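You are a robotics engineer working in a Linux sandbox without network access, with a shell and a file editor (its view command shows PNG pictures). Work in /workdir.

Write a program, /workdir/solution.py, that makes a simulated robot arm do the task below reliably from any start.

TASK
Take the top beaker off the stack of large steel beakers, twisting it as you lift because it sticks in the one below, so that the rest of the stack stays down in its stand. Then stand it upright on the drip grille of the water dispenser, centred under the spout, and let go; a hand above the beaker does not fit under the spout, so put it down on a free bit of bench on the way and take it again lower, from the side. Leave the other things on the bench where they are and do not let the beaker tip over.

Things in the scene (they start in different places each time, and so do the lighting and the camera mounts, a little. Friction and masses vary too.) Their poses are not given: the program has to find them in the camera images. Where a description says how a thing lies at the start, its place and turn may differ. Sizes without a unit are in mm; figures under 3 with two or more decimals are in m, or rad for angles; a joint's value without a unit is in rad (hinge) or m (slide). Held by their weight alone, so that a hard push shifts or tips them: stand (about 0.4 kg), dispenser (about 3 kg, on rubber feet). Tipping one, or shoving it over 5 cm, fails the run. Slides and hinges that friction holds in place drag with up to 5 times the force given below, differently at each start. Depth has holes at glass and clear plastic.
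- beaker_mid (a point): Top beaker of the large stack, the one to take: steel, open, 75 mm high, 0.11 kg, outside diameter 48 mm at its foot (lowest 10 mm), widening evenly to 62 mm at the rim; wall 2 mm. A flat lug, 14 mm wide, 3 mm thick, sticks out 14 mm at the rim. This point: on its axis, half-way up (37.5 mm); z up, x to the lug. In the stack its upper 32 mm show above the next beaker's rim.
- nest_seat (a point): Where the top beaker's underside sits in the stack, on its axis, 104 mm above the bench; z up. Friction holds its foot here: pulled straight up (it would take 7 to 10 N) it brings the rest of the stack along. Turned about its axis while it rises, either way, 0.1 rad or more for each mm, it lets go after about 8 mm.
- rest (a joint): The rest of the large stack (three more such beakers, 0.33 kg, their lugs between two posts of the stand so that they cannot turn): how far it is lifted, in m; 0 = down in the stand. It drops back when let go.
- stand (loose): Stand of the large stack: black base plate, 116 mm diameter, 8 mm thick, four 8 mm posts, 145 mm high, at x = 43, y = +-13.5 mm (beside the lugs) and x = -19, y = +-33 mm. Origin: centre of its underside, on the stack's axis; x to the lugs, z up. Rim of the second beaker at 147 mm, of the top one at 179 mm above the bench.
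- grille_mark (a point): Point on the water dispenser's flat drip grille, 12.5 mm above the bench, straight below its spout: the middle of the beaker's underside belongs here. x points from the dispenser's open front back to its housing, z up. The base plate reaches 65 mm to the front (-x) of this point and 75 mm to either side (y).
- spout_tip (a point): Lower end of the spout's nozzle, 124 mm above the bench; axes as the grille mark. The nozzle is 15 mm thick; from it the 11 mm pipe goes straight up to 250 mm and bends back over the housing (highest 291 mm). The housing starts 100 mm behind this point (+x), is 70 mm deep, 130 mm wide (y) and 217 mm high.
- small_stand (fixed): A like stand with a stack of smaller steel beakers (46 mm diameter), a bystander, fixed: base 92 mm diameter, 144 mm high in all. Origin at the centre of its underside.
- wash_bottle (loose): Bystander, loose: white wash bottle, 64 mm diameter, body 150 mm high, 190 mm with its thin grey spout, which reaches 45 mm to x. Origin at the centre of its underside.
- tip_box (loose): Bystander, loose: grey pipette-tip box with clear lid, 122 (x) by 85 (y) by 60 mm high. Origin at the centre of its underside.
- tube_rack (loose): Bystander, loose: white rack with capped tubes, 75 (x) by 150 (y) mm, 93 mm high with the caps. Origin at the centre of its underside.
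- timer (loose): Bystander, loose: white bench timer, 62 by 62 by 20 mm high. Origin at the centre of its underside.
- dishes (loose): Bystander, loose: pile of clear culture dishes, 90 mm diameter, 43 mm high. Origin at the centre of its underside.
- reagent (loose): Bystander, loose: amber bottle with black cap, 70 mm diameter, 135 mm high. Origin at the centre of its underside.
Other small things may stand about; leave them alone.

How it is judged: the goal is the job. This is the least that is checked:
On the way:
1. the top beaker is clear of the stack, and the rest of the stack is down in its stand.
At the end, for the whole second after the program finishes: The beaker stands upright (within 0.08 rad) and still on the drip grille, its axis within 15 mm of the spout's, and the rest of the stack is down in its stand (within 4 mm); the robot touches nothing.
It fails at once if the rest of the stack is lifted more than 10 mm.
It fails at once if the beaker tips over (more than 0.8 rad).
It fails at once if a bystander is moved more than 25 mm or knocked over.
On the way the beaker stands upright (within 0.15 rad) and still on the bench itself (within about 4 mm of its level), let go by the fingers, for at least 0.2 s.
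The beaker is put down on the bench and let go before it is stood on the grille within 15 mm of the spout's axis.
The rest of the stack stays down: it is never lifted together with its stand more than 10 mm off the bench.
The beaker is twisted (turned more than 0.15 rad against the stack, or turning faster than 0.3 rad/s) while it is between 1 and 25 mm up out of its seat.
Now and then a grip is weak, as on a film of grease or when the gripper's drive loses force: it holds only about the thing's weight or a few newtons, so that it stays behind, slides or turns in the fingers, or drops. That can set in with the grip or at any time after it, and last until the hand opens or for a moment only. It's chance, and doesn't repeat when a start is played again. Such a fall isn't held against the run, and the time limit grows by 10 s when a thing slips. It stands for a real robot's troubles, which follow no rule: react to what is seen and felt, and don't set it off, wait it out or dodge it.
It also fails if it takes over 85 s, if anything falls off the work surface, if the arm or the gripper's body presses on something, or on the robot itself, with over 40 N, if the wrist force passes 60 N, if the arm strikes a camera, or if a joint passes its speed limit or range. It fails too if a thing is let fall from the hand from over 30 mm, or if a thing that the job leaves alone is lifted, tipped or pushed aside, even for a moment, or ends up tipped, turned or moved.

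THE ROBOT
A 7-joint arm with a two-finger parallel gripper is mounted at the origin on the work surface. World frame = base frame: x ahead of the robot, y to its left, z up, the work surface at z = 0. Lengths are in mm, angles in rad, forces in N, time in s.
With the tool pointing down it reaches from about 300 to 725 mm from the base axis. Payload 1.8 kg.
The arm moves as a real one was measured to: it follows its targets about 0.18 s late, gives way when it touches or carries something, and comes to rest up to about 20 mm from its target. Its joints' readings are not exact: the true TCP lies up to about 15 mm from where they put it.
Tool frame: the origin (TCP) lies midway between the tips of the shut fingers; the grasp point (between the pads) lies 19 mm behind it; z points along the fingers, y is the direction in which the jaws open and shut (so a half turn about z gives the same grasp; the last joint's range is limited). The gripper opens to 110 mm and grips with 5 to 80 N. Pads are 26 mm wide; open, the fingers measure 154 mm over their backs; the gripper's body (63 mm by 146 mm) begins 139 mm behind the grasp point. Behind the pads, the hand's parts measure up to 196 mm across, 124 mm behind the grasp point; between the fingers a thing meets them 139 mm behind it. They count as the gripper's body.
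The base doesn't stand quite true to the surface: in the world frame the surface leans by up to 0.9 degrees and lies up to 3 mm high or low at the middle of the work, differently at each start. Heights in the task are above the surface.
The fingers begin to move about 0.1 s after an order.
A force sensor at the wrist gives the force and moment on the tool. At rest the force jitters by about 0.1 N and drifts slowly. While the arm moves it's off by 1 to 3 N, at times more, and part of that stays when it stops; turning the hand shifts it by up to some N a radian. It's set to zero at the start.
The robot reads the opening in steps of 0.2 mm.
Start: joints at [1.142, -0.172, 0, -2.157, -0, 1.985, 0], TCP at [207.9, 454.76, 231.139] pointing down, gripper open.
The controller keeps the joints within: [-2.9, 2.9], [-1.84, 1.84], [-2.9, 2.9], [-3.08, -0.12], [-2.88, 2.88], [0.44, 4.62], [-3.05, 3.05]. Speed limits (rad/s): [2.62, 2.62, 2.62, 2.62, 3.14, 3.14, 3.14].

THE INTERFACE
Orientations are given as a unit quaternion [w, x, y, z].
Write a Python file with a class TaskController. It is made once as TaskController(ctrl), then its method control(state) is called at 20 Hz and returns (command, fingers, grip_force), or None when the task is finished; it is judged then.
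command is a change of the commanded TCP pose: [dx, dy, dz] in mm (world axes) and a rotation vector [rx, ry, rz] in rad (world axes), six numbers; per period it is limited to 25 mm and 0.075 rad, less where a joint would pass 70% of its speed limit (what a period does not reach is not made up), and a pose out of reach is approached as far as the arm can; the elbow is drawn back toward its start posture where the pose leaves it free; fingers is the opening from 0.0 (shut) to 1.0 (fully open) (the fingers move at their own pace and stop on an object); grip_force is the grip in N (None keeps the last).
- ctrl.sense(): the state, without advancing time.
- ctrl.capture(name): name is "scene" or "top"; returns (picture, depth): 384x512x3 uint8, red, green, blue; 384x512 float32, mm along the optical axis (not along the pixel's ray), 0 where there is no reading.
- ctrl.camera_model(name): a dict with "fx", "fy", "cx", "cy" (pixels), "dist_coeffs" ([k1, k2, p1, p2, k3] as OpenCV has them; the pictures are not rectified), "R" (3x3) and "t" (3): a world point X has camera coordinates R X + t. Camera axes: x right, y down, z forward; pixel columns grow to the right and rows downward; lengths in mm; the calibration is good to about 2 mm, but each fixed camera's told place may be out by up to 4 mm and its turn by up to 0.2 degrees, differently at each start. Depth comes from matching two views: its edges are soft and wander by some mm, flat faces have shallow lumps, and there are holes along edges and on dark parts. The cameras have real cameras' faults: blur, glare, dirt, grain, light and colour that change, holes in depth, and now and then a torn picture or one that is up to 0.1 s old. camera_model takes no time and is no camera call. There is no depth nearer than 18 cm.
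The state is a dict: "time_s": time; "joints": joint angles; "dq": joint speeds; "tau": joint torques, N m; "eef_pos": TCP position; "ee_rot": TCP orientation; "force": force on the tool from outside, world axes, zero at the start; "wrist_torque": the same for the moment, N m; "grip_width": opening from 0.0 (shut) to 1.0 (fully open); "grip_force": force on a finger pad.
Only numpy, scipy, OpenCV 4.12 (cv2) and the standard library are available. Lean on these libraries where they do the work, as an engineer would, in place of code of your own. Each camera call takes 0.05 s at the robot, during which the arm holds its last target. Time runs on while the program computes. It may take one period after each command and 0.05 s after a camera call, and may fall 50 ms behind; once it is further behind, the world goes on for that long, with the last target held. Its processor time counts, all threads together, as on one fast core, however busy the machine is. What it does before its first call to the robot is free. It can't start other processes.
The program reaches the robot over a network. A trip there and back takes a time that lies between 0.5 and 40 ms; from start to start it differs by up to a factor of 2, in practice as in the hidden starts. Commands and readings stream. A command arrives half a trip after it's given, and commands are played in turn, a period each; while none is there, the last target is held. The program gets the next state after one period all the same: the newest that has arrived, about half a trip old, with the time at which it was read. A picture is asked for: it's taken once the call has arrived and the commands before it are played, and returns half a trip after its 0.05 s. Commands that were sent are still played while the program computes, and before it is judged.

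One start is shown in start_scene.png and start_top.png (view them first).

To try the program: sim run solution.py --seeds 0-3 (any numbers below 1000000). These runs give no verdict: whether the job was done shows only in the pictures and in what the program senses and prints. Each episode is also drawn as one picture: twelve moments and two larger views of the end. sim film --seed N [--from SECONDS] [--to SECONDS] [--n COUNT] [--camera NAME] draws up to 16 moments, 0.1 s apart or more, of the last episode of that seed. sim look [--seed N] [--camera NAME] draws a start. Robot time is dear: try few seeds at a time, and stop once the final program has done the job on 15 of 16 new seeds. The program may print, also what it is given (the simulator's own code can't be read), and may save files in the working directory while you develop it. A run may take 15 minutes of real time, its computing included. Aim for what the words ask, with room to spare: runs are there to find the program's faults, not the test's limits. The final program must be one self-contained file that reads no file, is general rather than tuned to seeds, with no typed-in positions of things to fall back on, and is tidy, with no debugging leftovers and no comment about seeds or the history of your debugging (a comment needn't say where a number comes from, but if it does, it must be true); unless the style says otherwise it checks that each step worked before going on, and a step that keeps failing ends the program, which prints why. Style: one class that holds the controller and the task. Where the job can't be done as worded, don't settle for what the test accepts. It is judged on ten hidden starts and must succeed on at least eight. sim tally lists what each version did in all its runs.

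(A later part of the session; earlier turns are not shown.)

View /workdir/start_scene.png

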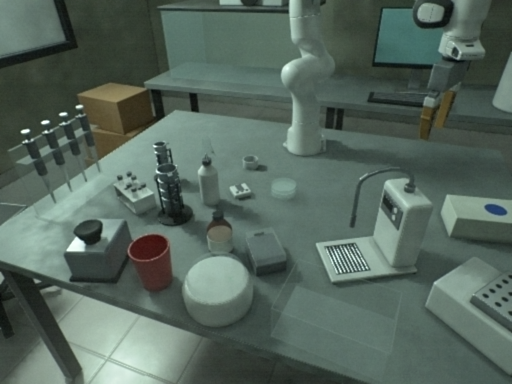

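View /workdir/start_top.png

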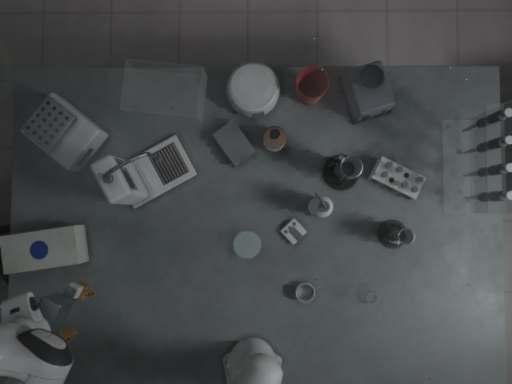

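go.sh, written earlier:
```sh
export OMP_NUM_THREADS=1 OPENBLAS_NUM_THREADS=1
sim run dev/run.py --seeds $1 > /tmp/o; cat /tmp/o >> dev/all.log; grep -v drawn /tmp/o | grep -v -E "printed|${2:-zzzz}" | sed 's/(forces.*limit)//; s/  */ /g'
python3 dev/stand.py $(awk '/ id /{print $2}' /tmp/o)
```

```bash
cd /workdir && wc -l solution.py && cat solution.py | sed -n 1,420p
```

```bash
cd /workdir && sed -n '421,1000p' solution.py
```

```bash
cd /workdir && for f in dev/go.sh dev/run.py dev/hooks.py dev/stand.py dev/rep.py dev/off.py dev/show.py dev/exp2.py; do echo "=== $f"; cat $f; done; sim tally
```

```text
942 solution.py
"""Take the top beaker off the stack and stand it under the water dispenser's spout.

Poses are found by fitting rendered models to the depth images. The hand is fitted in the
same way, which removes the error of the joint readings. All poses are in the bench frame
(the world frame, levelled so that the bench is z = 0); units are mm, rad, N and s.
A beaker's "foot" is the middle of its underside.
"""
import itertools

import cv2
import numpy as np
from scipy import ndimage
from scipy.spatial import ConvexHull
from scipy.spatial.transform import Rotation

PERIOD = 0.05
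UP = np.array([0.0, 0.0, 1.0])
NO_Z = np.array([1.0, 1.0, 0.0])

# The arm: modified Denavit-Hartenberg rows (a, d, alpha), the last one reaching to the TCP.
LINKS = ((0, 333, 0), (0, 0, -np.pi / 2), (0, 316, np.pi / 2), (82.5, 0, np.pi / 2),
         (-82.5, 384, -np.pi / 2), (0, 0, np.pi / 2), (88, 348.3, np.pi / 2))
JOINTS_LOW = np.array([-2.9, -1.84, -2.9, -3.08, -2.88, 0.44, -3.05])
JOINTS_HIGH = np.array([2.9, 1.84, 2.9, -0.12, 2.88, 4.62, 3.05])
# Share of each of the last commands, newest first, that the arm has yet to carry out.
LAG = np.array([1, 1, 0.85, 0.62, 0.42, 0.26, 0.15, 0.08, 0.04, 0.02, 0.01])
# Spheres (link, x, y, z, radius) that stand for the forearm, the wrist and the gripper's body.
ARM_SPHERES = ((3, 0, 0, 0, 90), (4, 0, 0, -260, 70), (4, 0, 50, -130, 65), (4, 0, 0, 0, 65), (4, 0, 80, 0, 58),
               (6, 0, 0, -370, 58), (6, 0, 0, -320, 52), (6, 0, 0, -268, 50), (6, 55, 55, -268, 36),
               *((6, x, y, z, 18) for x in (-14, 14) for y in (-61, -20, 20, 61) for z in (-170, -216)))
# Spheres (distance outside the pad, z, radius) that stand for a finger.
FINGER_SPHERES = ((8, -12, 16), (11, -40, 17), (16, -72, 20), (20, -104, 22), (28, -136, 21))
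STROKE, PAD_DEPTH = 110.0, 19.0

# The things.
BEAKER_HEIGHT, SEAT_HEIGHT, REST_HEIGHT, GRILLE_HEIGHT = 75.0, 104.0, 147.0, 12.5
PIPE = np.array([(0, 0, 124), (0, 0, 250), (20, 0, 275), (68, 0, 286), (115, 0, 275), (135, 0, 250),
                 (135, 0, 217)], float)
LOW_CLEAR_THINGS = ((90, 90, 43), (85, 122, 60))    # dishes and tip box: width, length, height

# The grips and moves.
TOP_GRIP_HEIGHT = 55.0                              # fingertips above the foot
SIDE_GRIP_HEIGHT = 33.0                             # grasp point above the foot
TOP_GRIP_WIDTH, SIDE_GRIP_WIDTH = 59.0, 53.0        # openings at which the pads press on the beaker
SIDE_PITCHES = np.radians([28, 35, 42, 49, 56])     # fingers below the horizontal
SIDE_SWINGS = np.radians(np.arange(10, 101, 7.5))   # fingers turned from pointing away from the base
OPENING, GRIP_FORCE = 90.0, 35.0
STAND_OFF = 90.0                                    # length of the open fingers' approach from the side
ENTRY = 65.0                                        # length of the beaker's level approach to the spout
CARRY_HEIGHT = 30.0                                 # foot above the bench on the way to the spout
TWIST_SWING, TWIST_RATE = 0.4, 1.3                  # amplitude and peak rate of the twisting
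TWIST_SPEED, TWIST_RISE = 4.0, 12.0                 # rate and height of the lift meanwhile
CENTRED = 9.0                                       # farthest the beaker may be seen from the spout's axis
ATTEMPTS = 4

# The obstacle map and the cameras.
CELL, MAP_ORIGIN, MAP_SHAPE = 8.0, np.array([-100.0, -640.0, 0.0]), (122, 166, 46)
DEPTH_BLUR = 1.3                                    # pixels
GOOD_FIT, FAIR_FIT = 0.8, 0.65                      # shares of a model's pixels that agree with the depth


class TaskController:
    """The task is a generator that yields one command a period.

    A step returns False when the beaker is not where it should be, and is then tried again;
    what cannot be mended raises RuntimeError, which ends the program.
    """

    def __init__(self, ctrl):
        cv2.setNumThreads(1)
        self.beaker_shape = self._beaker_shape()
        self.stack_shape = self._stack_shape()
        self.dispenser_shape = self._dispenser_shape()
        self.ctrl = ctrl
        self.cams = {name: self._camera(ctrl.camera_model(name)) for name in ("top", "scene")}
        self.state = None
        self.tilt, self.offset = np.eye(3), np.zeros(3)         # from the joint readings to the bench frame
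        self.ref_pos = self.ref_rot = self.sent = None          # where the hand should be; the last commands
        self.opening = STROKE
        self.held = None                                        # the opening at which the beaker was gripped
        self.stack = self.dispenser = self.beaker = None        # (position, rotation)
        self.distance = self.free = None                        # the obstacle map
        self.lookout = self.lookout_offset = None               # the start, where the arm hides nothing
        self.spot = self.pick = self.dock = None                # the plan: foot, and (rotation, joints) twice
        self.job = self._job()

    def control(self, state):
        self.state = state
        try:
            command = next(self.job, None)
        except RuntimeError as error:
            print(f"Stopped at {state['time_s']:.1f} s: {error}.")
            return None
        return None if command is None else (command, self.opening / STROKE, GRIP_FORCE)

    # ------------------------------------------------------------------ the task

    def _job(self):
        """Do what suits where the beaker is; after a mishap, look for it and go on from there."""
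        self._survey()
        for _ in range(ATTEMPTS):
            ready = not self._in_stack() and self._plan_regrasp(self.beaker[0])
            ready = ready or (yield from self._move_to_bench())
            if not (ready and (yield from self._move_to_grille())):
                yield from self._recover()
            miss = np.linalg.norm(self.beaker[0] - self._grille_mark())
            if miss < CENTRED:
                print(f"The beaker stands on the grille, {miss:.1f} mm from the spout's axis.")
                return
        raise RuntimeError(f"the beaker was not under the spout after {ATTEMPTS} tries")

    def _survey(self):
        """Level and align the cameras, find the things and map the bench."""
        views = self._look(frames=5)
        plane = np.mean([self._level(self.cams[name], views[name]) for name in views], axis=0)
        self.tilt, self.offset = Rotation.from_rotvec([-plane[1], plane[0], 0]).as_matrix(), -plane[2] * UP
        self._reset_reference()
        self.dispenser, self.stack = self._find_dispenser(views), self._find_stack(views)
        self._align_cameras(views)
        self.beaker = (self.stack[0] + SEAT_HEIGHT * UP, self.stack[1])
        self._calibrate_hand(views)
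        self.lookout, self.lookout_offset = (self.ref_pos, self.ref_rot, np.array(self.state["joints"])), self.offset
        self._map_obstacles(views)

    def _move_to_bench(self):
        """Take the beaker from above and stand it on a free bit of bench."""
        if not self._plan_regrasp():
            raise RuntimeError("found no free bit of bench with a clear way under the spout")
        foot, lug = self.beaker
        grip_pos = foot + TOP_GRIP_HEIGHT * UP
        rot, joints = self._top_pose(grip_pos, self._heading(lug), wrist=0.0)
        if not self._in_stack() and self._clearance(self._arm_spheres(self._frames(joints[None]), OPENING))[0] < 8:
            raise RuntimeError("the beaker stands too close to something to be taken")
        self.opening = OPENING
        yield from self._travel(grip_pos + 55 * UP, rot, joints, avoid=foot)
        yield from self._settle(4.0)
        self._calibrate_hand(self._look(["scene"]))
        yield from self._move(grip_pos + 33 * UP, rot)
        yield from self._settle(2.5)
        yield from self._move(grip_pos, rot, speed=45)
        yield from self._settle(1.2)
        if not (yield from self._grasp(TOP_GRIP_WIDTH)) or (self._in_stack() and not (yield from self._twist_out())):
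            return False

        # The readings' error at the spot lies between those measured here and at the lookout.
        here, there = (np.linalg.norm((pos - self.spot) * NO_Z) for pos in (self.ref_pos, self.lookout[0]))
        self._shift_offset((self.lookout_offset - self.offset) * NO_Z * here / (here + there))
        pos = self.spot + (TOP_GRIP_HEIGHT + 20) * UP
        rot, joints = self._top_pose(pos, self._heading(self.pick[0]), wrist=0.5 * self.state["joints"][6])
        if not (yield from self._while(self._holding, self._travel(pos, rot, joints))):
            return False
        if not (yield from self._set_down(0.0)):
            return False
        self.beaker = (self.spot, rot)
        yield from self._move(self.ref_pos * NO_Z + (BEAKER_HEIGHT + 35) * UP, speed=70)
        return True

    def _twist_out(self):
        """Twist the beaker loose and out of its seat, and lift it clear of the stack.

        The stand turns on the bench about as easily as the beaker does in its seat. So the first twist
        is made while pressing down, and the lift twists to and fro, which leaves the stand much as it was.
        """
        start, rest = self.ref_pos, (yield from self._mean_force())
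        while self.state["force"][2] - rest[2] < 3.5 and self.ref_pos[2] > start[2] - 16:
            yield from self._step(self.ref_pos - 1.2 * UP, self.ref_rot, NO_Z)
        loosen = self._yaw(np.copysign(TWIST_SWING, self.state["joints"][6]))
        yield from self._move(self.ref_pos, loosen @ self.ref_rot, gain=NO_Z)
        yield from self._hold(0.15, NO_Z)
        yield from self._move(start + 3 * UP, speed=50, gain=NO_Z)

        middle, pull, waited = self.ref_rot, 0.0, 0.0
        for time in np.arange(PERIOD, 10, PERIOD):
            risen = self._pose()[0][2] - start[2]
            if risen > TWIST_RISE or not self._firm():
                break
            pull += 0.4 * (rest[2] - self.state["force"][2] - pull)
            speed = 12.0 if risen < 0.7 and pull < 2.5 else TWIST_SPEED     # first take up the arm's slack
            if risen > 7 and pull > 2.7 and waited < 2:                     # the rest may be coming along
                speed, waited = 0.0, waited + PERIOD
            turn = self._yaw(TWIST_SWING * np.sin(TWIST_RATE / TWIST_SWING * time))
            yield from self._step(self.ref_pos + speed * PERIOD * UP, turn @ middle, NO_Z)
        yield from self._hold(0.3, NO_Z)
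        self.ref_pos = np.r_[self.ref_pos[:2], self._pose()[0][2]]

        # A beaker that has let go gets no heavier when it is lifted further.
        rest = yield from self._mean_force()
        loose = lambda: self._firm() and rest[2] - self.state["force"][2] < 2.0
        if risen < TWIST_RISE or not (yield from self._while(loose, self._move(self.ref_pos + 9 * UP, speed=12))):
            return False
        clear = start * NO_Z + (REST_HEIGHT + TOP_GRIP_HEIGHT + 33) * UP
        return (yield from self._while(self._firm, self._move(clear, speed=70)))

    def _move_to_grille(self):
        """Take the beaker low, from the side, stand it under the spout and look at the result."""
        rot, joints = self.pick
        back = STAND_OFF * rot[:, 2]
        self.opening = OPENING
        yield from self._travel(self._side_grip(self.beaker[0], rot) - back, rot, joints, avoid=self.beaker[0])
        yield from self._settle(4.0)
        views = self._look()
        self._calibrate_hand(views)
        if not self._see_beaker(views, self.beaker[0]):
            return False
        grip_pos = self._side_grip(self.beaker[0], rot)
        yield from self._move(grip_pos - 0.75 * back, rot)
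        yield from self._settle(3.0, seconds=0.6)
        yield from self._move(grip_pos, rot, speed=60)
        yield from self._settle(1.5)
        if not (yield from self._grasp(SIDE_GRIP_WIDTH)):
            return False
        if not (yield from self._while(self._firm, self._bring_under_spout())):
            return False

        views = self._look()
        self._calibrate_hand(views)
        foot, _, score = self._fit_beaker(views, self._foot_in_hand(), spread_z=5)
        foot = foot if score > GOOD_FIT else self._foot_in_hand()
        yield from self._move((self._pose()[0] + self._grille_mark() - foot) * NO_Z + self.ref_pos * UP)
        yield from self._settle(1.5)
        if not (yield from self._set_down(GRILLE_HEIGHT)):
            return False
        yield from self._back_off()
        return self._see_beaker(self._look(), self._grille_mark())

    def _bring_under_spout(self):
        rot, joints = self.dock
        over = self._side_grip(self.dispenser[0] + CARRY_HEIGHT * UP, rot)
        yield from self._move(self.ref_pos + (CARRY_HEIGHT - self.beaker[0][2]) * UP, speed=50)
        yield from self._settle(6.0, seconds=0.4)
        yield from self._travel(over - ENTRY * self._yaw(self._heading(rot))[:, 0], rot, joints)
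        yield from self._settle(5.0, seconds=0.6)
        yield from self._move(over, rot, speed=90)
        yield from self._settle(2.5)

    def _recover(self):
        """Put the beaker down if it is still in the hand, let go, and find it again."""
        print(f"At {self.state['time_s']:.1f} s the beaker slipped or was not where it should be; looking for it.")
        foot = self._foot_in_hand()
        if self._holding() and self._points_down(self.ref_rot):
            yield from self._set_down(self.beaker[0][2])
        elif self._holding():
            if self._ground(self.ref_pos - self._side_grip(0, self.ref_rot)) is None:
                above = self._side_grip(self.beaker[0] * NO_Z + CARRY_HEIGHT * UP, self.pick[0])
                yield from self._while(self._holding, self._travel(above, *self.pick))
            yield from self._settle(3.0, seconds=0.5)
            foot = self._foot_in_hand()
            yield from self._set_down(self._ground(foot) or 0.0)
        elif self.opening == OPENING:
            foot = None
        if foot is not None:
            yield from self._let_go()
            yield from self._back_off()
            if not self._points_down(self.ref_rot) and self._see_beaker(self._look(), foot):
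                return
        yield from self._travel(*self.lookout)
        yield from self._settle(10.0, seconds=0.6)
        self._shift_offset(self.lookout_offset - self.offset)
        self._find_beaker(self._look(frames=5))

    def _in_stack(self):
        return self.beaker[0][2] > SEAT_HEIGHT / 2

    def _grille_mark(self):
        return self.dispenser[0] + GRILLE_HEIGHT * UP

    def _ground(self, foot, margin=30):
        """Height of the bench or the dispenser's plate under a foot; None at an edge or by another thing."""
        x, y, _ = (foot - self.dispenser[0]) @ self.dispenser[1]
        if -65 + margin < x < 100 - margin and abs(y) < 75 - margin:
            return GRILLE_HEIGHT
        cell = (foot - MAP_ORIGIN)[:2, None] / CELL
        return 0.0 if ndimage.map_coordinates(self.free, cell, order=1)[0] > margin else None

    # ------------------------------------------------------------------ gripping and letting go

    def _grasp(self, width):
        """Close slowly; when one finger touches first, move the hand over instead of pushing."""
        jaw = self.ref_rot[:, 1]
        for _ in range(3):
            rest = yield from self._mean_force()
            push = 0.0
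            while abs(push) < 0.7 and self.state["grip_force"] < 2 and self.opening > width - 8:
                self.opening -= 0.9
                yield from self._hold(PERIOD, gain=0)
                push = (self.state["force"] - rest) @ jaw
            gap = (self._width() - width) / 2
            if abs(push) < 0.7 or gap < 2.5:
                break
            self.opening = self._width() + 2
            yield from self._move(self.ref_pos + np.sign(push) * min(gap - 0.5, 6) * jaw)
            yield from self._settle(0.8, seconds=1.0)
        self.opening = 0.0
        yield from self._hold(0.4, gain=0)
        self._reset_reference()
        self.held = self._width() if abs(self._width() - width) < 6 else None
        return self._firm()

    def _holding(self):
        return self.held is not None and self._width() > 40

    def _firm(self):
        """The grip has its force, and the tapered beaker has not slid in it."""
        return self._holding() and self.state["grip_force"] > GRIP_FORCE / 2 and abs(self._width() - self.held) < 1.5

    def _foot_in_hand(self):
        pos, rot = self._pose()
        return pos - (TOP_GRIP_HEIGHT * UP if self._points_down(rot) else self._side_grip(0, rot))

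    def _set_down(self, ground):
        """Lower the beaker until the wrist feels it stand, or the fingers slide down it, and let go."""
        yield from self._settle(3.0, seconds=0.6)
        rest = yield from self._mean_force()
        pressed, lowest = 0, self.ref_pos[2] - (self._foot_in_hand()[2] - ground) - 35
        while pressed < 2 and self._foot_in_hand()[2] > ground - 12:
            if not self._holding():
                return False
            if self.ref_pos[2] < lowest:
                raise RuntimeError("the hand does not go down")
            height = self._foot_in_hand()[2] - ground
            yield from self._step(self.ref_pos - (2.0 if height > 32 else 0.9) * UP, self.ref_rot, NO_Z)
            pressed = pressed + 1 if height < 32 and self.state["force"][2] - rest[2] > 2.0 else 0
        yield from self._step(self.ref_pos + 3 * UP, self.ref_rot, gain=0)
        yield from self._hold(0.2, gain=0)
        yield from self._let_go()
        return True

    def _let_go(self):
        self.held, self.opening = None, OPENING
        for _ in range(round(2 / PERIOD)):
            yield from self._hold(PERIOD, gain=0)
            if self._width() > OPENING - 2:
                self._reset_reference()
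                return
        raise RuntimeError("the fingers do not open")

    def _back_off(self):
        """Draw the open fingers off the beaker, along their length."""
        start, along = self.ref_pos, self.ref_rot[:, 2]
        yield from self._move(start - 40 * along, speed=45)
        yield from self._move(start - STAND_OFF * along, speed=100)
        yield from self._hold(0.3)

    def _mean_force(self, periods=4):
        readings = []
        for _ in range(periods):
            yield from self._hold(PERIOD, gain=0)
            readings.append(self.state["force"])
        return np.mean(readings, axis=0)

    # ------------------------------------------------------------------ moving

    def _pose(self):
        rot = Rotation.from_quat(self.state["ee_rot"], scalar_first=True).as_matrix()
        return self.tilt @ self.state["eef_pos"] + self.offset, self.tilt @ rot

    def _width(self):
        return self.state["grip_width"] * STROKE

    def _reset_reference(self):
        self.ref_pos, self.ref_rot = self._pose()
        self.sent = np.zeros((len(LAG), 6))

    def _shift_offset(self, shift):
        """Correct the joint readings without moving the hand."""
        self.offset, self.ref_pos = self.offset + shift, self.ref_pos + shift

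    def _error(self):
        pos, rot = self._pose()
        return np.r_[self.ref_pos - pos, Rotation.from_matrix(self.ref_rot @ rot.T).as_rotvec()]

    def _step(self, pos, rot, gain=1.0):
        """One period: move the reference and trim away the error that the arm's lag does not explain.

        `gain` scales the trimming, for all axes or for x, y and z; it is 0 for an axis in contact.
        """
        under_way = LAG @ self.sent
        move = np.r_[pos - self.ref_pos, Rotation.from_matrix(rot @ self.ref_rot.T).as_rotvec()]
        gains = np.r_[np.ones(3) * gain, np.ones(3) * np.max(gain)] * 0.35 / (1 + np.linalg.norm(under_way[:3]) / 15)
        command = move + gains * (self._error() - under_way)
        self.ref_pos, self.ref_rot = pos, rot
        self.sent = np.vstack([command, self.sent[:-1]])
        yield np.r_[command[:3] @ self.tilt, command[3:] @ self.tilt]
        if np.linalg.norm(self.state["force"]) > 25:
            raise RuntimeError("the hand pressed on something")

    def _hold(self, seconds, gain=1.0):
        for _ in range(round(seconds / PERIOD)):
            yield from self._step(self.ref_pos, self.ref_rot, gain)

    def _settle(self, tolerance, seconds=1.5):
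        """Wait, for at most `seconds`, until the hand is still and within `tolerance` of its reference."""
        calm = 0
        for _ in range(round(seconds / PERIOD)):
            yield from self._hold(PERIOD)
            still = np.abs(self.state["dq"]).max() < 0.02
            calm = calm + 1 if still and np.linalg.norm(self._error()[:3]) < tolerance else 0
            if calm == 2:
                return

    def _move(self, pos, rot=None, speed=120.0, gain=1.0):
        """Straight move with a soft start and stop."""
        start, start_rot = self.ref_pos, self.ref_rot
        turn = np.zeros(3) if rot is None else Rotation.from_matrix(rot @ start_rot.T).as_rotvec()
        count = round((0.25 + max(np.linalg.norm(pos - start) / speed, np.linalg.norm(turn))) / PERIOD)
        pace = np.minimum(np.minimum(np.arange(count) + 1, count - np.arange(count)), 6)
        for share in np.cumsum(pace) / pace.sum():
            turned = Rotation.from_rotvec(share * turn).as_matrix() @ start_rot
            yield from self._step(start + share * (pos - start), turned, gain)

    def _travel(self, pos, rot, joints, avoid=None):
        """Long move: rise, swing the joints over, come down."""
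        for step_pos, step_rot in zip(*self._route(pos, rot, joints, avoid)):
            yield from self._step(step_pos, step_rot)

    @staticmethod
    def _while(condition, commands):
        """Play a move for as long as a condition holds, and tell whether it got to its end."""
        for command in commands:
            yield command
```

```text
            if not condition():
                return False
        return True

    # ------------------------------------------------------------------ kinematics

    @staticmethod
    def _yaw(angle):
        return Rotation.from_rotvec(UP * angle).as_matrix()

    @staticmethod
    def _heading(rot):
        """Direction on the bench in which a tilted hand points, or else that of the x axis."""
        x, y = rot[:2, 2] if abs(rot[2, 2]) < 0.95 else rot[:2, 0]
        return np.arctan2(y, x)

    @staticmethod
    def _points_down(rot):
        return rot[2, 2] < -0.95

    @staticmethod
    def _hand_rot(heading, pitch):
        """Hand with level jaws, pointing along `heading` and `pitch` below the horizontal."""
        angles = np.stack(np.broadcast_arrays(heading, pitch - np.pi / 2, np.pi), axis=-1)
        return Rotation.from_euler("ZYX", angles).as_matrix()

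    @staticmethod
    def _side_grip(foot, rot):
        """TCP for the side grip on a beaker at `foot`."""
        return foot + SIDE_GRIP_HEIGHT * UP + PAD_DEPTH * rot[..., 2]

    @staticmethod
    def _frames(joints):
        """Link frames (n, 7, 4, 4) for joint angles (n, 7)."""
        frames = [np.eye(4)]
        for (a, d, alpha), c, s in zip(LINKS, np.cos(joints.T), np.sin(joints.T)):
            ca, sa = np.cos(alpha), np.sin(alpha)
            link = np.zeros((len(joints), 4, 4))
            link[:, :3, :2] = np.array([[c, -s], [s * ca, c * ca], [s * sa, c * sa]]).transpose(2, 0, 1)
            link[:, :, 2:] = [[0, a], [-sa, -sa * d], [ca, ca * d], [0, 1]]
            frames.append(frames[-1] @ link)
        return np.stack(frames[1:], axis=1)

    def _solve(self, pos, rot, joints, rounds):
        """Joint angles for poses (n), with the elbow upright, and their margins to the joint limits."""
        for _ in range(rounds):
            frames = self._frames(joints)
            tip, axes = frames[:, 6, :3, 3], frames[:, :, :3, 2]
            jac = np.dstack([np.cross(axes, tip[:, None] - frames[:, :, :3, 3]) / 400, axes])
            jac[:, 2] = 0
            miss = rot @ frames[:, 6, :3, :3].transpose(0, 2, 1)
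            error = np.c_[(pos - tip) / 400, Rotation.from_matrix(miss).as_rotvec()]
            step = (jac @ np.linalg.solve(jac.transpose(0, 2, 1) @ jac + 1e-3 * np.eye(6), error[..., None]))[..., 0]
            joints = joints + step / np.maximum(1, np.abs(step).max(axis=1, keepdims=True) / 0.5)
        margin = np.minimum(joints - JOINTS_LOW, JOINTS_HIGH - joints).min(axis=1)
        return joints, np.where(np.abs(error).max(axis=1) < 0.01, margin, -1.0)

    def _top_pose(self, pos, heading, wrist):
        """Rotation and joints of a hand pointing down, its x axis along +-heading, the last joint near `wrist`."""
        bearing = np.arctan2(pos[1], pos[0])
        last = wrist + (bearing - heading - wrist + np.pi / 2) % np.pi - np.pi / 2
        rot = self._hand_rot(bearing - last, np.pi / 2)
        joints, margin = self._solve(pos[None], rot[None], np.array([[bearing, 0, 0, -2, 0, 2, last]]), 10)
        if margin[0] < 0.05:
            raise RuntimeError("the beaker is out of reach")
        return rot, joints[0]

    # ------------------------------------------------------------------ planning

    def _plan_regrasp(self, foot=None):
        """Choose the hand's directions at the beaker and at the spout; False if there is no way.

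        The beaker stands at `foot`, or else a free bit of bench is chosen for it as well.
        The flatter the hand, the more room around it and the shorter the way, the better.
        """
        mark = self._grille_mark()
        spots = self._free_spots(mark) if foot is None else foot[None]
        best = np.inf
        for pitch, side in itertools.product(SIDE_PITCHES, (1, -1)):
            base = 150 * pitch ** 2 + 40 * (side < 0)
            if base >= best or not len(spots):
                continue
            _, dock_rots, dock_joints, cost = self._side_options(mark[None], side * SIDE_SWINGS, pitch, ENTRY)
            dock = cost.argmin()
            base += cost[dock]
            if base >= best:
                continue
            feet, rots, joints, cost = self._side_options(spots, side * SIDE_SWINGS[2::2], pitch, 0.0)
            cost += base + 0.1 * np.linalg.norm(feet - mark, axis=1) + 8 * abs(joints - dock_joints[dock]).max(axis=1)
            if foot is None:    # the hand that puts the beaker down from above needs room too
                room = self._clearance((feet[:, None] + np.outer([190, 250], UP), 98))
                cost += np.where(room > 5, np.maximum(30 - room, 0), np.inf)
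            pick = cost.argmin()
            if cost[pick] < best:
                best, self.spot = cost[pick], feet[pick]
                self.pick, self.dock = (rots[pick], joints[pick]), (dock_rots[dock], dock_joints[dock])
        return best < np.inf

    def _free_spots(self, mark):
        """The free places within easy reach that are nearest to `mark`."""
        spots = np.argwhere(self.free[::3, ::3] > 72) * 3 * CELL + MAP_ORIGIN[:2]
        spots = np.c_[spots, np.zeros(len(spots))]
        reach, way = np.linalg.norm(spots, axis=1), np.linalg.norm(spots - mark, axis=1)
        usable = (reach > 310) & (reach < 660) & (way < 450)
        return spots[usable][np.argsort(way[usable])[:60]]

    def _side_options(self, feet, swings, pitch, entry):
        """Side grips on beakers at `feet`, turned by `swings` from radial: feet, rotations, joints and costs.

        Each is checked with the open fingers at the beaker and drawn back, and carrying it `entry` back.
        """
        index, swing = (a.ravel() for a in np.meshgrid(np.arange(len(feet)), swings))
        foot, side = feet[index], np.sign(swing)
        bearing = np.arctan2(foot[:, 1], foot[:, 0])
        rot = self._hand_rot(bearing + swing, pitch) * (-1, -1, 1)  # the half turn keeps the last joint mid-range
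        pos, along = self._side_grip(foot, rot), rot[..., 2]
        carried = (foot - entry * along / np.cos(pitch)) * NO_Z + CARRY_HEIGHT * UP
        joints = np.tile([0, 0.25, 0, -2.4, 0, 2.25, 0], (len(foot), 1))
        joints[:, 0], joints[:, 4], joints[:, 6] = bearing - 0.35 * side, side * (2.7 - 1.2 * abs(swing)), 0.5 * side
        margin, room = np.inf, 10 + self._clearance(self._beaker_spheres(carried))
        for target, opening, rounds in ((pos, OPENING, 8), (pos - STAND_OFF * along, OPENING, 4),
                                        (self._side_grip(carried, rot), SIDE_GRIP_WIDTH, 4)):
            joints, spare = self._solve(target, rot, joints, rounds)
            margin = np.minimum(margin, np.minimum(spare, np.pi - 0.2 - joints[:, 5]))  # the wrist is singular at pi
            room = np.minimum(room, self._clearance(self._arm_spheres(self._frames(joints), opening)))
        cost = 0.1 * np.maximum(45 - room, 0) ** 2 + 200 * np.maximum(0.45 - margin, 0)
        return foot, rot, joints, np.where((margin > 0.15) & (room > 8), cost, np.inf)

    def _route(self, pos, rot, joints, avoid):
        """Poses, a period apart, of the lowest clear route; `avoid` is the foot of a standing beaker."""
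        start, span = np.array(self.state["joints"]), joints - self.state["joints"]
        line = self._frames(start + np.linspace(0, 1, 11)[:, None] * span)[:, 6]
        turning = Rotation.from_matrix(line[1:, :3, :3] @ line[:-1, :3, :3].transpose(0, 2, 1)).magnitude().max()
        sliding = np.linalg.norm(np.diff(line[:, :2, 3], axis=0), axis=1).max()
        swing_time = max(10 * sliding / 280, 10 * turning / 1.1, np.abs(span).max() / 1.1, PERIOD)
        ends = np.array([self.ref_pos, pos])
        end_turns = Rotation.from_matrix([self.ref_rot @ line[0, :3, :3].T, rot @ line[-1, :3, :3].T]).as_rotvec()
        side_carry = self.held and not self._points_down(rot)       # this one goes in a straight line
        best = (-np.inf,)
        for level in ends[:, 2].max() + np.arange(0, 261, 20):
            times = np.cumsum([0.4, (level - ends[0, 2]) / 200, swing_time, (level - ends[1, 2]) / 200])
            clock = np.arange(0, times[-1] + 0.45, PERIOD)
            share, height = (ndimage.gaussian_filter1d(np.interp(clock, times, knots), 3, mode="nearest", radius=8)
                             for knots in ((0, 0, 1, 1), (ends[0, 2], level, level, ends[1, 2])))
            frames = self._frames(start + share[:, None] * span)
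            blend, turns = np.c_[1 - share, share], frames[:, 6, :3, :3]
            path = blend @ ends if side_carry else frames[:, 6, :3, 3] + blend @ (ends - line[[0, -1], :3, 3])
            path[:, 2] = height
            frames[:, :, :3, 3] += (path - frames[:, 6, :3, 3])[:, None]
            centres, radii = self._arm_spheres(frames, self.held or self.opening)
            room = self._clearance((centres, radii))
            if self.held:
                feet = path - (self._side_grip(0, turns) if side_carry else TOP_GRIP_HEIGHT * UP)
                room = np.minimum(room, self._clearance(self._beaker_spheres(feet)))
            if avoid is not None:
                room = np.minimum(room, (np.linalg.norm(centres - avoid - 45 * UP, axis=2) - radii - 45).min(axis=1))
            spare = room.min() - min(20 if side_carry else 30, room[0] - 3, room[-1] - 3)
            if spare > best[0]:
                best = (spare, room.min(), path, Rotation.from_rotvec(blend @ end_turns).as_matrix() @ turns)
            if spare >= 0:
                break
        if best[0] < 0 and best[1] < 8:
            raise RuntimeError("found no clear route")
        return best[2:]

    @staticmethod
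    def _arm_spheres(frames, opening):
        """Centres (n, k, 3) and radii (k) of the spheres that stand for the arm."""
        fingers = [(6, 0, side * (opening / 2 + out), z, r) for out, z, r in FINGER_SPHERES for side in (-1, 1)]
        table = np.array([*ARM_SPHERES, *fingers])
        links = frames[:, table[:, 0].astype(int)]
        return (links[..., :3, :3] @ table[:, 1:4, None])[..., 0] + links[..., :3, 3], table[:, 4]

    @staticmethod
    def _beaker_spheres(feet):
        return feet[:, None] + np.outer([24, 58], UP), np.array([32, 42])

    def _clearance(self, spheres):
        """Least distance from each of n sets of spheres to the things on the bench."""
        centres, radii = spheres
        cells = np.moveaxis((centres - MAP_ORIGIN) / CELL, -1, 0)
        distance = ndimage.map_coordinates(self.distance, cells, order=1, mode="nearest")
        return (np.hypot(distance, np.maximum(cells[2] - MAP_SHAPE[2], 0) * CELL) - radii).min(axis=-1)

    def _map_obstacles(self, views):
        """Distance to the nearest thing in space (self.distance) and on the bench (self.free)."""
        cam, depth = self.cams["top"], views["top"]
        robot, rays = self._robot_mask(), cam["rays"] @ cam["rot"]
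        seen = self._points(cam, depth)
        seen[..., 2] = cv2.medianBlur(np.nan_to_num(seen[..., 2]).astype(np.float32), 3)
        points = [seen[np.isfinite(depth) & ~robot & (abs(seen[..., 2]) > 8)]]

        def at_height(mask, z):
            return cam["eye"] + rays[mask] * (z - cam["eye"][2]) / rays[mask][:, 2:]

        def heights(points):
            cells = ((points[:, :2] - MAP_ORIGIN[:2]) / CELL).round().astype(int)
            inside = ((cells >= 0) & (cells < MAP_SHAPE[:2])).all(axis=1)
            grid = np.zeros(MAP_SHAPE[:2])
            np.maximum.at(grid, tuple(cells[inside].T), abs(points[inside, 2]))
            return grid

        # A clear thing leaves a hole in depth; it counts as tall unless its outline tells what it is.
        holes, count = ndimage.label(ndimage.binary_opening(np.isnan(depth), np.ones((5, 5))) & ~robot)
        for hole in (holes == label for label in range(1, count + 1)):
            size = sorted(cv2.minAreaRect(at_height(hole, 50)[:, :2].astype(np.float32))[1])
            tall = next((z for *outline, z in LOW_CLEAR_THINGS if np.allclose(size, outline, atol=10)), 140)
            points += [at_height(hole, z) for z in np.linspace(20, tall, 3)]
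        points = np.vstack(points)

        height = heights(points[points[:, 2] > 0])
        cells = np.moveaxis(np.indices(MAP_SHAPE[:2]), 0, -1) * CELL + MAP_ORIGIN[:2]
        height[np.linalg.norm(cells - self.stack[0][:2], axis=2) < 50] = REST_HEIGHT
        x, y = np.moveaxis((cells - self.dispenser[0][:2]) @ self.dispenser[1][:2, :2], -1, 0)
        height[(x > -72) & (x < 180) & (abs(y) < 82)] = GRILLE_HEIGHT
        height[(x > 96) & (x < 174) & (abs(y) < 69)] = 217
        unseen = heights(at_height(robot, 1)) + heights(points[points[:, 2] < -50])
        self.free = ndimage.distance_transform_edt(height + unseen == 0) * CELL

        solid = np.arange(MAP_SHAPE[2]) * CELL < np.where(height > 15, height + CELL / 2, 0)[..., None]
        pipe = np.vstack([np.linspace(a, b, 20) for a, b in zip(PIPE, PIPE[1:])]) @ self.dispenser[1].T
        solid[tuple(((pipe + self.dispenser[0] - MAP_ORIGIN) / CELL).round().astype(int).T)] = True
        self.distance = (ndimage.distance_transform_edt(~solid) - 0.3) * CELL

    def _robot_mask(self):
        """The pixels of the top camera that may show the robot."""
        cam = self.cams["top"]
        centres, radii = self._arm_spheres(self._frames(np.array([self.state["joints"]])), self._width())
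        centres, radii = np.vstack([centres[0], np.outer([50, 200, 350], UP)]), np.r_[radii, 120, 100, 110]
        mask = np.zeros(cam["rays"].shape[:2], np.uint8)
        for pixel, distance, radius in zip(*self._project(cam, centres), radii):
            cv2.circle(mask, pixel.astype(int).tolist(), int((radius + 30) * cam["lens"][0, 0] / distance), 1, -1)
        return mask > 0

    # ------------------------------------------------------------------ finding the things

    def _find_dispenser(self, views):
        """The housing's top gives a first guess, and the pipe tells which side is its front."""
        p = self._points(self.cams["top"], views["top"])
        high = (p[..., 2] > 195) & (p[..., 2] < 295) & (np.hypot(p[..., 0], p[..., 1]) > 250)
        high = ndimage.binary_closing(high, iterations=2).astype(np.uint8)
        disc = cv2.getStructuringElement(cv2.MORPH_ELLIPSE, (13, 13))
        labels, count = ndimage.label(cv2.morphologyEx(high, cv2.MORPH_OPEN, disc))
        for label in range(1, count + 1):
            lid = p[(labels == label) & (abs(p[..., 2] - 212) < 15)][:, :2]
            if len(lid) < 200:
                continue
            centre, (short, long) = lid.mean(axis=0), np.linalg.eigh(np.cov(lid.T))[1].T
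            along, across = (p[..., :2] - centre) @ short, (p[..., :2] - centre) @ long
            pipe = (abs(across) < 25) & (abs(along) > 55) & (abs(along) < 150) & (p[..., 2] > 130) & (p[..., 2] < 300)
            yaw = np.arctan2(short[1], short[0]) + np.pi * (along[pipe].sum() > 0)
            for turn in (0, 0.15, -0.15, np.pi):
                rot = self._yaw(yaw + turn)
                pos, rot, score = self._fit({"top": views["top"]}, self.dispenser_shape,
< truncated lines 255-268 >
... raise RuntimeError("did not find the stack")
        return pos, rot

    def _find_cup(self, views, floor):
        """The place on the bench above which the top view looks most like a beaker with its foot at `floor`."""
        cam, middle = self.cams["top"], floor + 35
        p = self._points(cam, views["top"])
        height = np.nan_to_num(p[..., 2], nan=middle).astype(np.float32)
        radius = np.hypot(*np.mgrid[-12:13, -12:13]) * (cam["eye"][2] - middle) / cam["lens"][0, 0]
        misfit = sum(cv2.filter2D(np.minimum(abs(height - level), 50), -1, mask / mask.sum())
                     for mask, level in ((radius < 13, floor + 3), (abs(radius - 27) < 3, floor + 50)))
        reach = np.hypot(p[..., 0], p[..., 1])
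        misfit[~((reach > 250) & (reach < 800))] = np.inf
        ray = p.reshape(-1, 3)[misfit.argmin()] - cam["eye"]
        return (cam["eye"] + ray * (middle - cam["eye"][2]) / ray[2]) * NO_Z

    def _find_beaker(self, views):
        """After a mishap the beaker may still be in the stack, or stand on the bench or the dispenser."""
        full, rest = (self._fit(views, shape, *self.stack, (8, 8, 0, 0, 0, 0.3))
                      for shape in (self.stack_shape, self.stack_shape[:-2]))
        self.stack = max(full, rest, key=lambda fit: fit[2])[:2]
        if full[2] > rest[2]:
            foot, rot, score = self._fit_beaker(views, self.stack[0] + SEAT_HEIGHT * UP, spread_z=5)
            if score > FAIR_FIT:
                self.beaker = (foot, rot)
                return
        if not self._see_beaker(views, self._find_cup(views, 0)):
            raise RuntimeError("the beaker is not standing upright anywhere in view")

    def _see_beaker(self, views, near):
        """Check that the beaker stands upright near a place, on the bench or the dispenser, and note where."""
        foot, rot, score = self._fit_beaker(views, near * NO_Z + (self._ground(near, margin=0) or 0.0) * UP)
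        if score > GOOD_FIT:
            self.beaker = (foot, rot)
        return score > GOOD_FIT

    def _fit_beaker(self, views, foot, spread_z=0):
        """Pose of the upright beaker near `foot`, and how well it fits."""
        others = self._fixtures() + [(self._hand_shape(), *self._pose())]
        foot, _, score = self._fit(views, self.beaker_shape[:1], foot, np.eye(3), (10, 10, spread_z, 0, 0, 0), others)
        return foot, self._best_yaw(views, self.beaker_shape, foot, others), score

    def _fixtures(self):
        return [(self.stack_shape[:-2], *self.stack), (self.dispenser_shape, *self.dispenser)]

    def _align_cameras(self, views):
        """Shift the scene camera until it agrees with the top one, then refit the things."""
        scene = {"scene": views["scene"]}
        for shape, (pos, rot), weight in ((self.dispenser_shape, self.dispenser, 1.0),
                                          (self.stack_shape, self.stack, 0.5)):
            seen, _, score = self._fit(scene, shape, pos, rot, (6, 6, 0, 0, 0, 0), fine=1, stages=(3, 1.5, 0.8))
            if score > GOOD_FIT:
                self.cams["scene"]["eye"] -= weight * (seen - pos)
        self.dispenser = self._fit(views, self.dispenser_shape, *self.dispenser, (4, 4, 0, 0, 0, 0.03),
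                                   fine=1, stages=(0.8,))[:2]
        # Above the stack the hand is measured by the scene camera alone, so that view counts most here.
        self.stack = self._fit(scene, self.stack_shape, *self.stack, (2.5, 2.5, 0, 0, 0, 0), stages=(1, 0.8))[:2]

    def _calibrate_hand(self, views):
        """Correct the joint readings by where the cameras see the hand."""
        # The arm hides a hand that points down from the top camera.
        names = ["scene"] if self._points_down(self.ref_rot) else ["top", "scene"]
        others = self._fixtures() + ([] if self.held else [(self.beaker_shape, *self.beaker)])
        for _ in range(3):
            pos, rot = self._pose()
            seen, _, score = self._fit({name: views[name] for name in names}, self._hand_shape(), pos, rot,
                                       (10, 10, 10, 0.007, 0.007, 0.007), others, fine=1)
            if score > FAIR_FIT and np.linalg.norm(seen - pos) < 30:
                self._shift_offset(seen - pos)
                return
            views = self._look(names, frames=5)
        raise RuntimeError("the cameras do not see the hand where it should be")

    # ------------------------------------------------------------------ models of the things

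    @staticmethod
    def _solid(corners, cavity=None):
        """Convex body, from which the convex `cavity` is cut. A shape is a list of these."""
        corners = np.asarray(corners, float)
        faces = np.unique(ConvexHull(corners).equations.round(5), axis=0)
        return {"corners": corners, "faces": faces, "cavity": cavity}

    def _box(self, xs, ys, zs):
        return self._solid(list(itertools.product(xs, ys, zs)))

    def _round(self, profile, centre=(0, 0), sides=16, cavity=None):
        """Upright body of revolution through the (radius, z) pairs."""
        turn = np.arange(sides) * 2 * np.pi / sides
        ring = np.c_[np.cos(turn), np.sin(turn)] * 2 / (1 + np.cos(np.pi / sides))
        return self._solid([(*(centre + r * xy), z) for r, z in profile for xy in ring], cavity)

    def _beaker_shape(self, z=0.0):
        """The cup and its lug."""
        inside = self._round([(21.3, z + 2), (29.1, z + 76)])
        return [self._round([(23.3, z), (31, z + 75)], cavity=inside), self._box((30, 45), (-7, 7), (z + 72, z + 75))]

    def _stack_shape(self):
        """The stand and its beakers; the last two solids are the top beaker."""
        posts = ((43, 13.5), (43, -13.5), (-19, 33), (-19, -33))
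        stand = [self._round([(58, 0), (58, 8)])] + [self._round([(4, 0), (4, 145)], post, 6) for post in posts]
        return stand + [solid for z in np.linspace(8, SEAT_HEIGHT, 4) for solid in self._beaker_shape(z)]

    def _dispenser_shape(self):
        """The plate, the housing and the pipe; the origin is on the bench under the spout."""
        housing = [(x, y, z) for z, cut in ((12, 0), (210, 0), (217, 7)) for dx, dy in ((0, 8), (8, 0))
                   for x in (100 + cut + dx, 170 - cut - dx) for y in (-65 + cut + dy, 65 - cut - dy)]
        ball = 6.0 * np.vstack([np.eye(3), -np.eye(3)])
        pipe = [self._solid(np.vstack([a + ball, b + ball])) for a, b in zip(PIPE, PIPE[1:])]
        return [self._box((-65, 175), (-75, 75), (0, 12)), self._solid(housing), *pipe]

    def _hand_shape(self):
        """The gripper at its present opening, in the tool frame."""
        shape = [self._box((-26, 26), (-73, 73), (-228, -158)), self._round([(31.5, -241), (31.5, -228)])]
        for side in (-1, 1):
            pad = side * self._width() / 2
            finger = [(x, y, z) for half, back, z in ((9, 3, 0), (12, 32, -80), (13, 39, -123))
                      for x in (-half, half) for y in (pad, pad + side * back)]
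            shape += [self._solid(finger), self._box((-14.5, 14.5), (pad + side * 13, pad + side * 43), (-147, -123)),
                      self._box((-10, 10), (pad + side * 13, pad + side * 35), (-158, -147))]
        return shape

    # ------------------------------------------------------------------ cameras

    @staticmethod
    def _camera(model):
        lens = np.array([[model["fx"], 0, model["cx"]], [0, model["fy"], model["cy"]], [0, 0, 1]])
        dist, rot = np.array(model["dist_coeffs"], float), np.array(model["R"], float)
        pixels = np.dstack(np.meshgrid(np.arange(512.0), np.arange(384.0)))
        flat = cv2.undistortPoints(pixels.reshape(-1, 1, 2), lens, dist).reshape(pixels.shape)
        rays = np.dstack([flat, np.ones(flat.shape[:2])]).astype(np.float32)
        return {"lens": lens, "dist": dist, "rays": rays, "rot": rot, "eye": -rot.T @ model["t"]}

    def _look(self, names=("top", "scene"), frames=3):
        """Median depth image of each camera, NaN where most frames have no reading."""
        views = {}
        for name in names:
            depths = np.array([self.ctrl.capture(name)[1] for _ in range(frames)])
            depths = np.sort(np.where(depths > 0, depths, np.inf), axis=0)
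            count = np.isfinite(depths).sum(axis=0)
            middle = np.take_along_axis(depths, np.stack([np.maximum(count - 1, 0) // 2, count // 2]), axis=0)
            views[name] = np.where(2 * count > frames, middle.mean(axis=0), np.nan)
        self.state, self.sent = self.ctrl.sense(), np.zeros((len(LAG), 6))
        return views

    @staticmethod
    def _points(cam, depth):
        return (cam["rays"] * depth[..., None]) @ cam["rot"] + cam["eye"]

    @staticmethod
    def _project(cam, points):
        """Pixels and depths of points (n, 3)."""
        local = (points - cam["eye"]) @ cam["rot"].T
        return cv2.projectPoints(local, np.zeros(3), np.zeros(3), cam["lens"], cam["dist"])[0][:, 0], local[:, 2]

    def _level(self, cam, depth):
        """Fit the bench's plane (slope in x, slope in y, height) and put the camera in the bench frame."""
        p = self._points(cam, depth)[::3, ::3].reshape(-1, 3)
        p = p[(p[:, 0] > 150) & (p[:, 0] < 750) & (abs(p[:, 1]) < 500) & (abs(p[:, 2]) < 30)]
        basis = np.c_[p[:, :2], np.ones(len(p))]
        plane = np.array([0, 0, np.median(p[:, 2])])
        for band in (12, 8, 5, 4, 4):
            near = abs(p[:, 2] - basis @ plane) < band
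            plane = np.linalg.lstsq(basis[near], p[near, 2], rcond=None)[0]
        tilt = Rotation.from_rotvec([-plane[1], plane[0], 0]).as_matrix()
        cam["eye"], cam["rot"] = tilt @ (cam["eye"] - plane[2] * UP), cam["rot"] @ tilt.T
        return plane

    # ------------------------------------------------------------------ fitting models to depth

    @staticmethod
    def _render(cam, rays, shape, pos, rot):
        """Inverse depth of a shape along rays (3, n), 0 where they miss it."""
        eye, turn = np.r_[(cam["eye"] - pos) @ rot, 1], cam["rot"] @ rot

        def span(solid):
            gap = -solid["faces"] @ eye
            slopes = (solid["faces"][:, :3] @ turn.T / gap[:, None]).astype(np.float32)
            return (slopes[gap < 0] @ rays).min(axis=0), (slopes[gap > 0] @ rays).max(axis=0)

        nearest = np.zeros(rays.shape[1], np.float32)
        for solid in shape:
            enter, leave = span(solid)
            if solid["cavity"]:
                hollow_enter, hollow_leave = span(solid["cavity"])
                enter = np.where((hollow_enter >= enter) & (hollow_leave <= enter), hollow_leave, enter)
            np.maximum(nearest, enter * (enter >= leave), out=nearest)
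        return nearest

    def _window(self, cam, depth, shape, pos, rot, others, fine):
        """The depth around a shape, less what hides it, and a function that draws it as the camera would."""
        pixels, distance = self._project(cam, np.vstack([solid["corners"] for solid in shape]) @ rot.T + pos)
        u0, v0 = np.clip(pixels.min(axis=0) - 9, 0, (500, 372)).astype(int)
        u1, v1 = np.clip(pixels.max(axis=0) + 10, (u0 + 8, v0 + 8), (512, 384)).astype(int)
        grid = cv2.resize(cam["rays"][v0:v1, u0:u1], None, fx=fine, fy=fine)
        rays = np.ascontiguousarray(grid.reshape(-1, 3).T)
        far = distance.max() + 50
        seen = np.minimum(depth[v0:v1, u0:u1], far)
        behind = np.maximum(-(cam["rot"][:, 2] @ rays) / cam["eye"][2], 1 / (far + 300)).astype(np.float32)
        for other in others:
            behind = np.maximum(behind, self._render(cam, rays, *other))
        # The camera blurs its depth, but not across large holes.
        read = (~ndimage.binary_opening(np.isnan(seen), np.ones((4, 4)))).astype(np.float32) + 1e-3
        share = cv2.GaussianBlur(read, (0, 0), DEPTH_BLUR)

        def draw(pos, rot):
            own = self._render(cam, rays, shape, pos, rot)
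            image = np.maximum(own, behind).reshape(grid.shape[:2])
            image = cv2.resize(image, seen.shape[::-1], interpolation=cv2.INTER_AREA)
            image = share / cv2.GaussianBlur(image * read, (0, 0), DEPTH_BLUR)
            return np.minimum(image, far), (own > behind).reshape(grid.shape[:2])[::fine, ::fine]

        in_front = seen < ndimage.minimum_filter(draw(pos, rot)[0], 15) - 35
        return np.where(ndimage.binary_dilation(in_front, iterations=3), np.nan, seen), draw

    def _fit(self, views, shape, pos, rot, spread, others=(), fine=2, stages=(4, 2, 1, 0.8)):
        """Robust Gauss-Newton fit of a shape's pose; returns it and the share of pixels that agree.

        `spread` is the uncertainty of the first guess (x, y, z and the turns about them), 0 for fixed.
        `others` are the (shape, pos, rot) of things nearby, `fine` the rays per pixel side;
        `stages` scale the tolerance, coarse to fine.
        """
        windows = [self._window(self.cams[name], depth, shape, pos, rot, others, fine) for name, depth in views.items()]
        free = np.flatnonzero(spread)
        prior = np.array(spread, float)[free] ** -2
        size = np.ptp(np.vstack([solid["corners"] for solid in shape])[:, :2], axis=0).max()
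        steps = np.diag([1, 1, 1] + [2.5 / size] * 3)[free]

        def posed(x):
            return pos + x[:3], Rotation.from_rotvec(x[3:]).as_matrix() @ rot

        x = np.zeros(6)
        for slack in stages:
            slopes = [np.array([(draw(*posed(x + h))[0] - draw(*posed(x - h))[0]).ravel() / (2 * h.sum())
                                for h in steps]) for _, draw in windows]
            for _ in range(2):
                normal, pull, agree, total = np.diag(prior), -x[free] * prior, 0, 0
                for (seen, draw), jac in zip(windows, slopes):
                    drawn, covered = draw(*posed(x))
                    valid = np.isfinite(seen)
                    error = np.where(valid, seen - drawn, 0)
                    # Edges wander by about a pixel; neighbouring pixels err together, so each counts for less.
                    sigma = slack * np.hypot(4, cv2.GaussianBlur(np.hypot(*np.gradient(drawn)), (0, 0), 0.8))
                    weight = valid / (sigma ** 2 + error ** 2 / 2) / 20
                    normal = normal + (jac * weight.ravel()) @ jac.T
                    pull = pull + jac @ (weight * error).ravel()
                    agree += (covered & valid & (abs(error) < 2 * sigma)).sum()
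                    total += (covered & valid).sum()
                x[free] += np.linalg.solve(normal, pull)
        return (*posed(x), agree / max(total, 100))

    def _best_yaw(self, views, shape, pos, others=()):
        """The turn of a shape that suits the top view best."""
        seen, draw = self._window(self.cams["top"], views["top"], shape, pos, np.eye(3), others, 1)
        turns = [self._yaw(angle) for angle in np.arange(24) * np.pi / 12]
        return min(turns, key=lambda rot: np.nansum(np.minimum(abs(seen - draw(pos, rot)[0]), 60)))
```

```text
=== dev/go.sh
export OMP_NUM_THREADS=1 OPENBLAS_NUM_THREADS=1
sim run dev/run.py --seeds $1 > /tmp/o; cat /tmp/o >> dev/all.log; grep -v drawn /tmp/o | grep -v -E "printed|${2:-zzzz}" | sed 's/(forces.*limit)//; s/  */ /g'
python3 dev/stand.py $(awk '/ id /{print $2}' /tmp/o)
=== dev/run.py
import sys,os,pickle,numpy as np
src=open('/workdir/solution.py').read()
exec(src)
Base=TaskController
np.set_printoptions(precision=2,suppress=True,linewidth=200)
def fmt(a): return ' '.join(x if isinstance(x,str) else str(np.round(np.array(x,float),2)) for x in a)
class TaskController(Base):
    def __init__(s,c):
        super().__init__(c);s.log=[];s.looks=[];s.id=os.getpid();print('id',s.id)
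    def note(s,*a): print('%.1f'%s.state['time_s'],fmt(a))
    def _look(s,*a,**k):
        v=super()._look(*a,**k);s.looks.append((s.state,{n:d.astype(np.float32) for n,d in v.items()},s.offset.copy()));return v
    def control(s,st):
        try: c=super().control(st)
        except Exception:
            import traceback;traceback.print_exc();c=None
        if s.held and (st['grip_force']<30 or abs(s._width()-s.held)>.6) and st['time_s']>getattr(s,'tw',0): s.tw=st['time_s']+1;s.note('WEAK',s._width(),st['grip_force'])
        g=s.job;names=[]
        while g is not None and hasattr(g,'gi_code'): names.append(g.gi_code.co_name);g=g.gi_yieldfrom
        if hasattr(s,'ref_pos'): s.log.append((st,s.ref_pos,s._error(),s.opening,'/'.join(n[1:] for n in names[1:-1]),None if c is None else c[0]))
        if c is None:
            keep={k:v for k,v in s.__dict__.items() if k in('tilt','offset','stack','dispenser','spot')}
            keep['cams']={n:{k:v for k,v in c_.items()} for n,c_ in s.cams.items()}
            pickle.dump((s.log,s.looks,keep),open('/workdir/data/r%d.pkl'%s.id,'wb'))
        return c
exec(open('/workdir/dev/hooks.py').read())
=== dev/hooks.py

def hook(cls):
    def wrap(name,show):
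        f=getattr(cls,name)
        def g(s,*a,**k):
            r=f(s,*a,**k);m=show(s,a,r)
            if m is not None: s.note(name[1:],*m)
            return r
        setattr(cls,name,g)
    wrap('_plan_regrasp',lambda s,a,r:(s.spot,np.degrees([np.arcsin(-s.dock[0][2,2]),s._heading(s.pick[0]),s._heading(s.dock[0])])) if r else ('none',))
    wrap('_fit_beaker',lambda s,a,r:(r[0],r[0]-a[1],s._heading(r[1]),r[2]))
    wrap('_shift_offset',lambda s,a,r:(a[0],getattr(s,'sc',0)))
    wrap('_fit',lambda s,a,r:setattr(s,'sc',r[2]))
    wrap('_find_stack',lambda s,a,r:(r[0],s._heading(r[1]),s.sc))
    wrap('_find_dispenser',lambda s,a,r:(r[0],s._heading(r[1]),s.sc))
    wrap('_route',lambda s,a,r:(r[0][:,2].max(),len(r[0])*.05))
hook(TaskController if 'TaskController' in globals() else T)
=== dev/stand.py
from rep import *
def stand(pid,ims=None):
    t,v=restore(pid,-1);sh=t.stack_shape[:-2];top={'top':v['top']}
    p,R,s=max([t._fit(top,sh,t.stack[0],t._yaw(a)@t.stack[1],(10,10,0,0,0,.4)) for a in np.arange(6)*1.047],key=lambda f:f[2])
    if ims is not None: ims.append(pic(t,v,'top',sh,p,R,(),3))
    return 'stand moved %s turned %.2f score %.2f'%((p-t.stack[0])[:2],t._heading(R@t.stack[1].T),s)
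if __name__=='__main__':
  ims=[]
  for pid in sys.argv[1:]: print(pid,stand(pid,ims))
  cv2.imwrite('pics/a.png',tv.tile(ims))
=== dev/rep.py
from off import *
import tv
def restore(pid,k):
    log,looks,keep=pickle.load(open(f'/workdir/data/r{pid}.pkl','rb'))
    t=T(C(load(0)));t.__dict__.update(keep);t.state,v,t.offset=looks[k];t._reset_reference();t.beaker=(t.stack[0]+[0,0,104],t.stack[1]);return t,v
def pic(t,v,n,sh,p,R,others,s=4):
    seen,draw=t._window(t.cams[n],v[n],sh,p,R,others,2);b=draw(p,R)[0]
    return cv2.resize(np.hstack([col(seen,b.min()-10,b.max()),col(b,b.min()-10,b.max()),col(seen-b,-20,20)]),None,fx=s,fy=s,interpolation=0)
=== dev/off.py
import sys,time;sys.path.insert(0,'/workdir')
from u import *
import solution as S
np.set_printoptions(precision=1,suppress=True,linewidth=220)
def fmt(a):
    return ' '.join(x if isinstance(x,str) else str(np.round(np.array(x,float),2)) for x in a)
class C:
    def __init__(s,d): s.d=d;s.k=0
    def camera_model(s,n): return s.d[n+'_m']
    def capture(s,n): s.k+=1;return s.d[n][s.k%5]
    def sense(s): return s.d['st']
class T(S.TaskController):
    def note(s,*a): print('  ',fmt(a))
exec(open('/workdir/dev/hooks.py').read())
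if __name__=='__main__':
  for i in range(*map(int,sys.argv[1:3])):
    d=load(i);t=T(C(d));t.state=d['st'];t._survey();assert t._plan_regrasp()
    p=t._points(t.cams['top'],t._look()['top']);r=np.linalg.norm(p[...,:2]-t.stack[0][:2],axis=2);m=(p[...,2]>165)&(r>55)
    print(i,'nearest tall',r[m].min().round())
=== dev/show.py
import sys
from u import *
np.set_printoptions(precision=1,suppress=True,linewidth=220,formatter={'float':lambda x:'%6.1f'%x})
log,_,_=pickle.load(open(f'/workdir/data/r{sys.argv[1]}.pkl','rb'))
a,b,n=float(sys.argv[2]),float(sys.argv[3]),int(sys.argv[4])
for k,(st,ref,e,op,name,c) in enumerate(log):
    if a<=st['time_s']<=b and k%n==0: print('%5.2f'%st['time_s'],ref,'e',e[:3],e[3:]*100,'F',st['force'],'Mz %.2f'%st['wrist_torque'][2],'w %.1f/%.0f %.1f'%(st['grip_width']*110,op,st['grip_force']),name)
=== dev/exp2.py
exec(open('/workdir/dev/run.py').read())
Mid=TaskController
class TaskController(Mid):
    def snap(s):
        im=np.mean([s.ctrl.capture('scene')[0] for _ in range(3)],0);u,v=s._project(s.cams['scene'],s.stack[0][None]+[0,0,100])[0][0].astype(int)
        im=im[v-45:v+45,u-30:u+30,::-1];s.ims.append(cv2.resize(((im/im.max())**.7*255).astype(np.uint8),None,fx=5,fy=5,interpolation=cv2.INTER_CUBIC))
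        cv2.imwrite('/workdir/pics/x%d.png'%s.id,np.hstack(s.ims));s.state=s.ctrl.sense()
    def turn(s,a,w):
        n=int(abs(a)/w/.05)
        for k in range(n): yield from s._step(s.ref_pos,s._yaw(a/n)@s.ref_rot,gain=(1,1,0))
        yield from s._hold(.4,gain=(1,1,0));s.snap()
    def _twist_out(s):
        s.ims=[];s.snap()
        yield from s.turn(.4,.2)
        yield from s.turn(-.8,1.4)
        yield from s._move(s.ref_pos-14*UP,speed=20,gain=(1,1,0))
        yield from s.turn(.8,.6)
        yield from s._move(s.ref_pos+14*UP,speed=20,gain=(1,1,0))
        yield from s._move(s.ref_pos+20*UP,speed=8,gain=(1,1,0));yield from s._hold(1.5,gain=0);s.snap()
        yield from s.turn(-.6,.6)
        raise RuntimeError('end')
version 1, dev/grab.py: 12 runs, on seeds 0-11; peak wrist force 0 N, highest fall 0 mm, largest shift of a thing to be left alone 0 mm
version 2, dev/exp1.py: 1 runs, on seeds 0; peak wrist force 1 N, highest fall 0 mm, largest shift of a thing to be left alone 0 mm
version 3, dev/exp1.py: 2 runs, on seeds 0-1; peak wrist force 14 N, highest fall 0 mm, largest shift of a thing to be left alone 0 mm
version 4, dev/run.py: 9 runs, on seeds 0-4,10,17,31; peak wrist force 6 N, highest fall 0 mm, largest shift of a thing to be left alone 0 mm
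version 5, dev/grab.py: 36 runs, on seeds 12-47; peak wrist force 0 N, highest fall 0 mm, largest shift of a thing to be left alone 0 mm
version 6, dev/exp2.py: 1 runs, on seeds 3; peak wrist force 10 N, highest fall 0 mm, largest shift of a thing to be left alone 0 mm
version 7, dev/run.py: 8 runs, on seeds 5-9,11-13; peak wrist force 7 N, highest fall 0 mm, largest shift of a thing to be left alone 0 mm
The program as it stands hasn't run.
```

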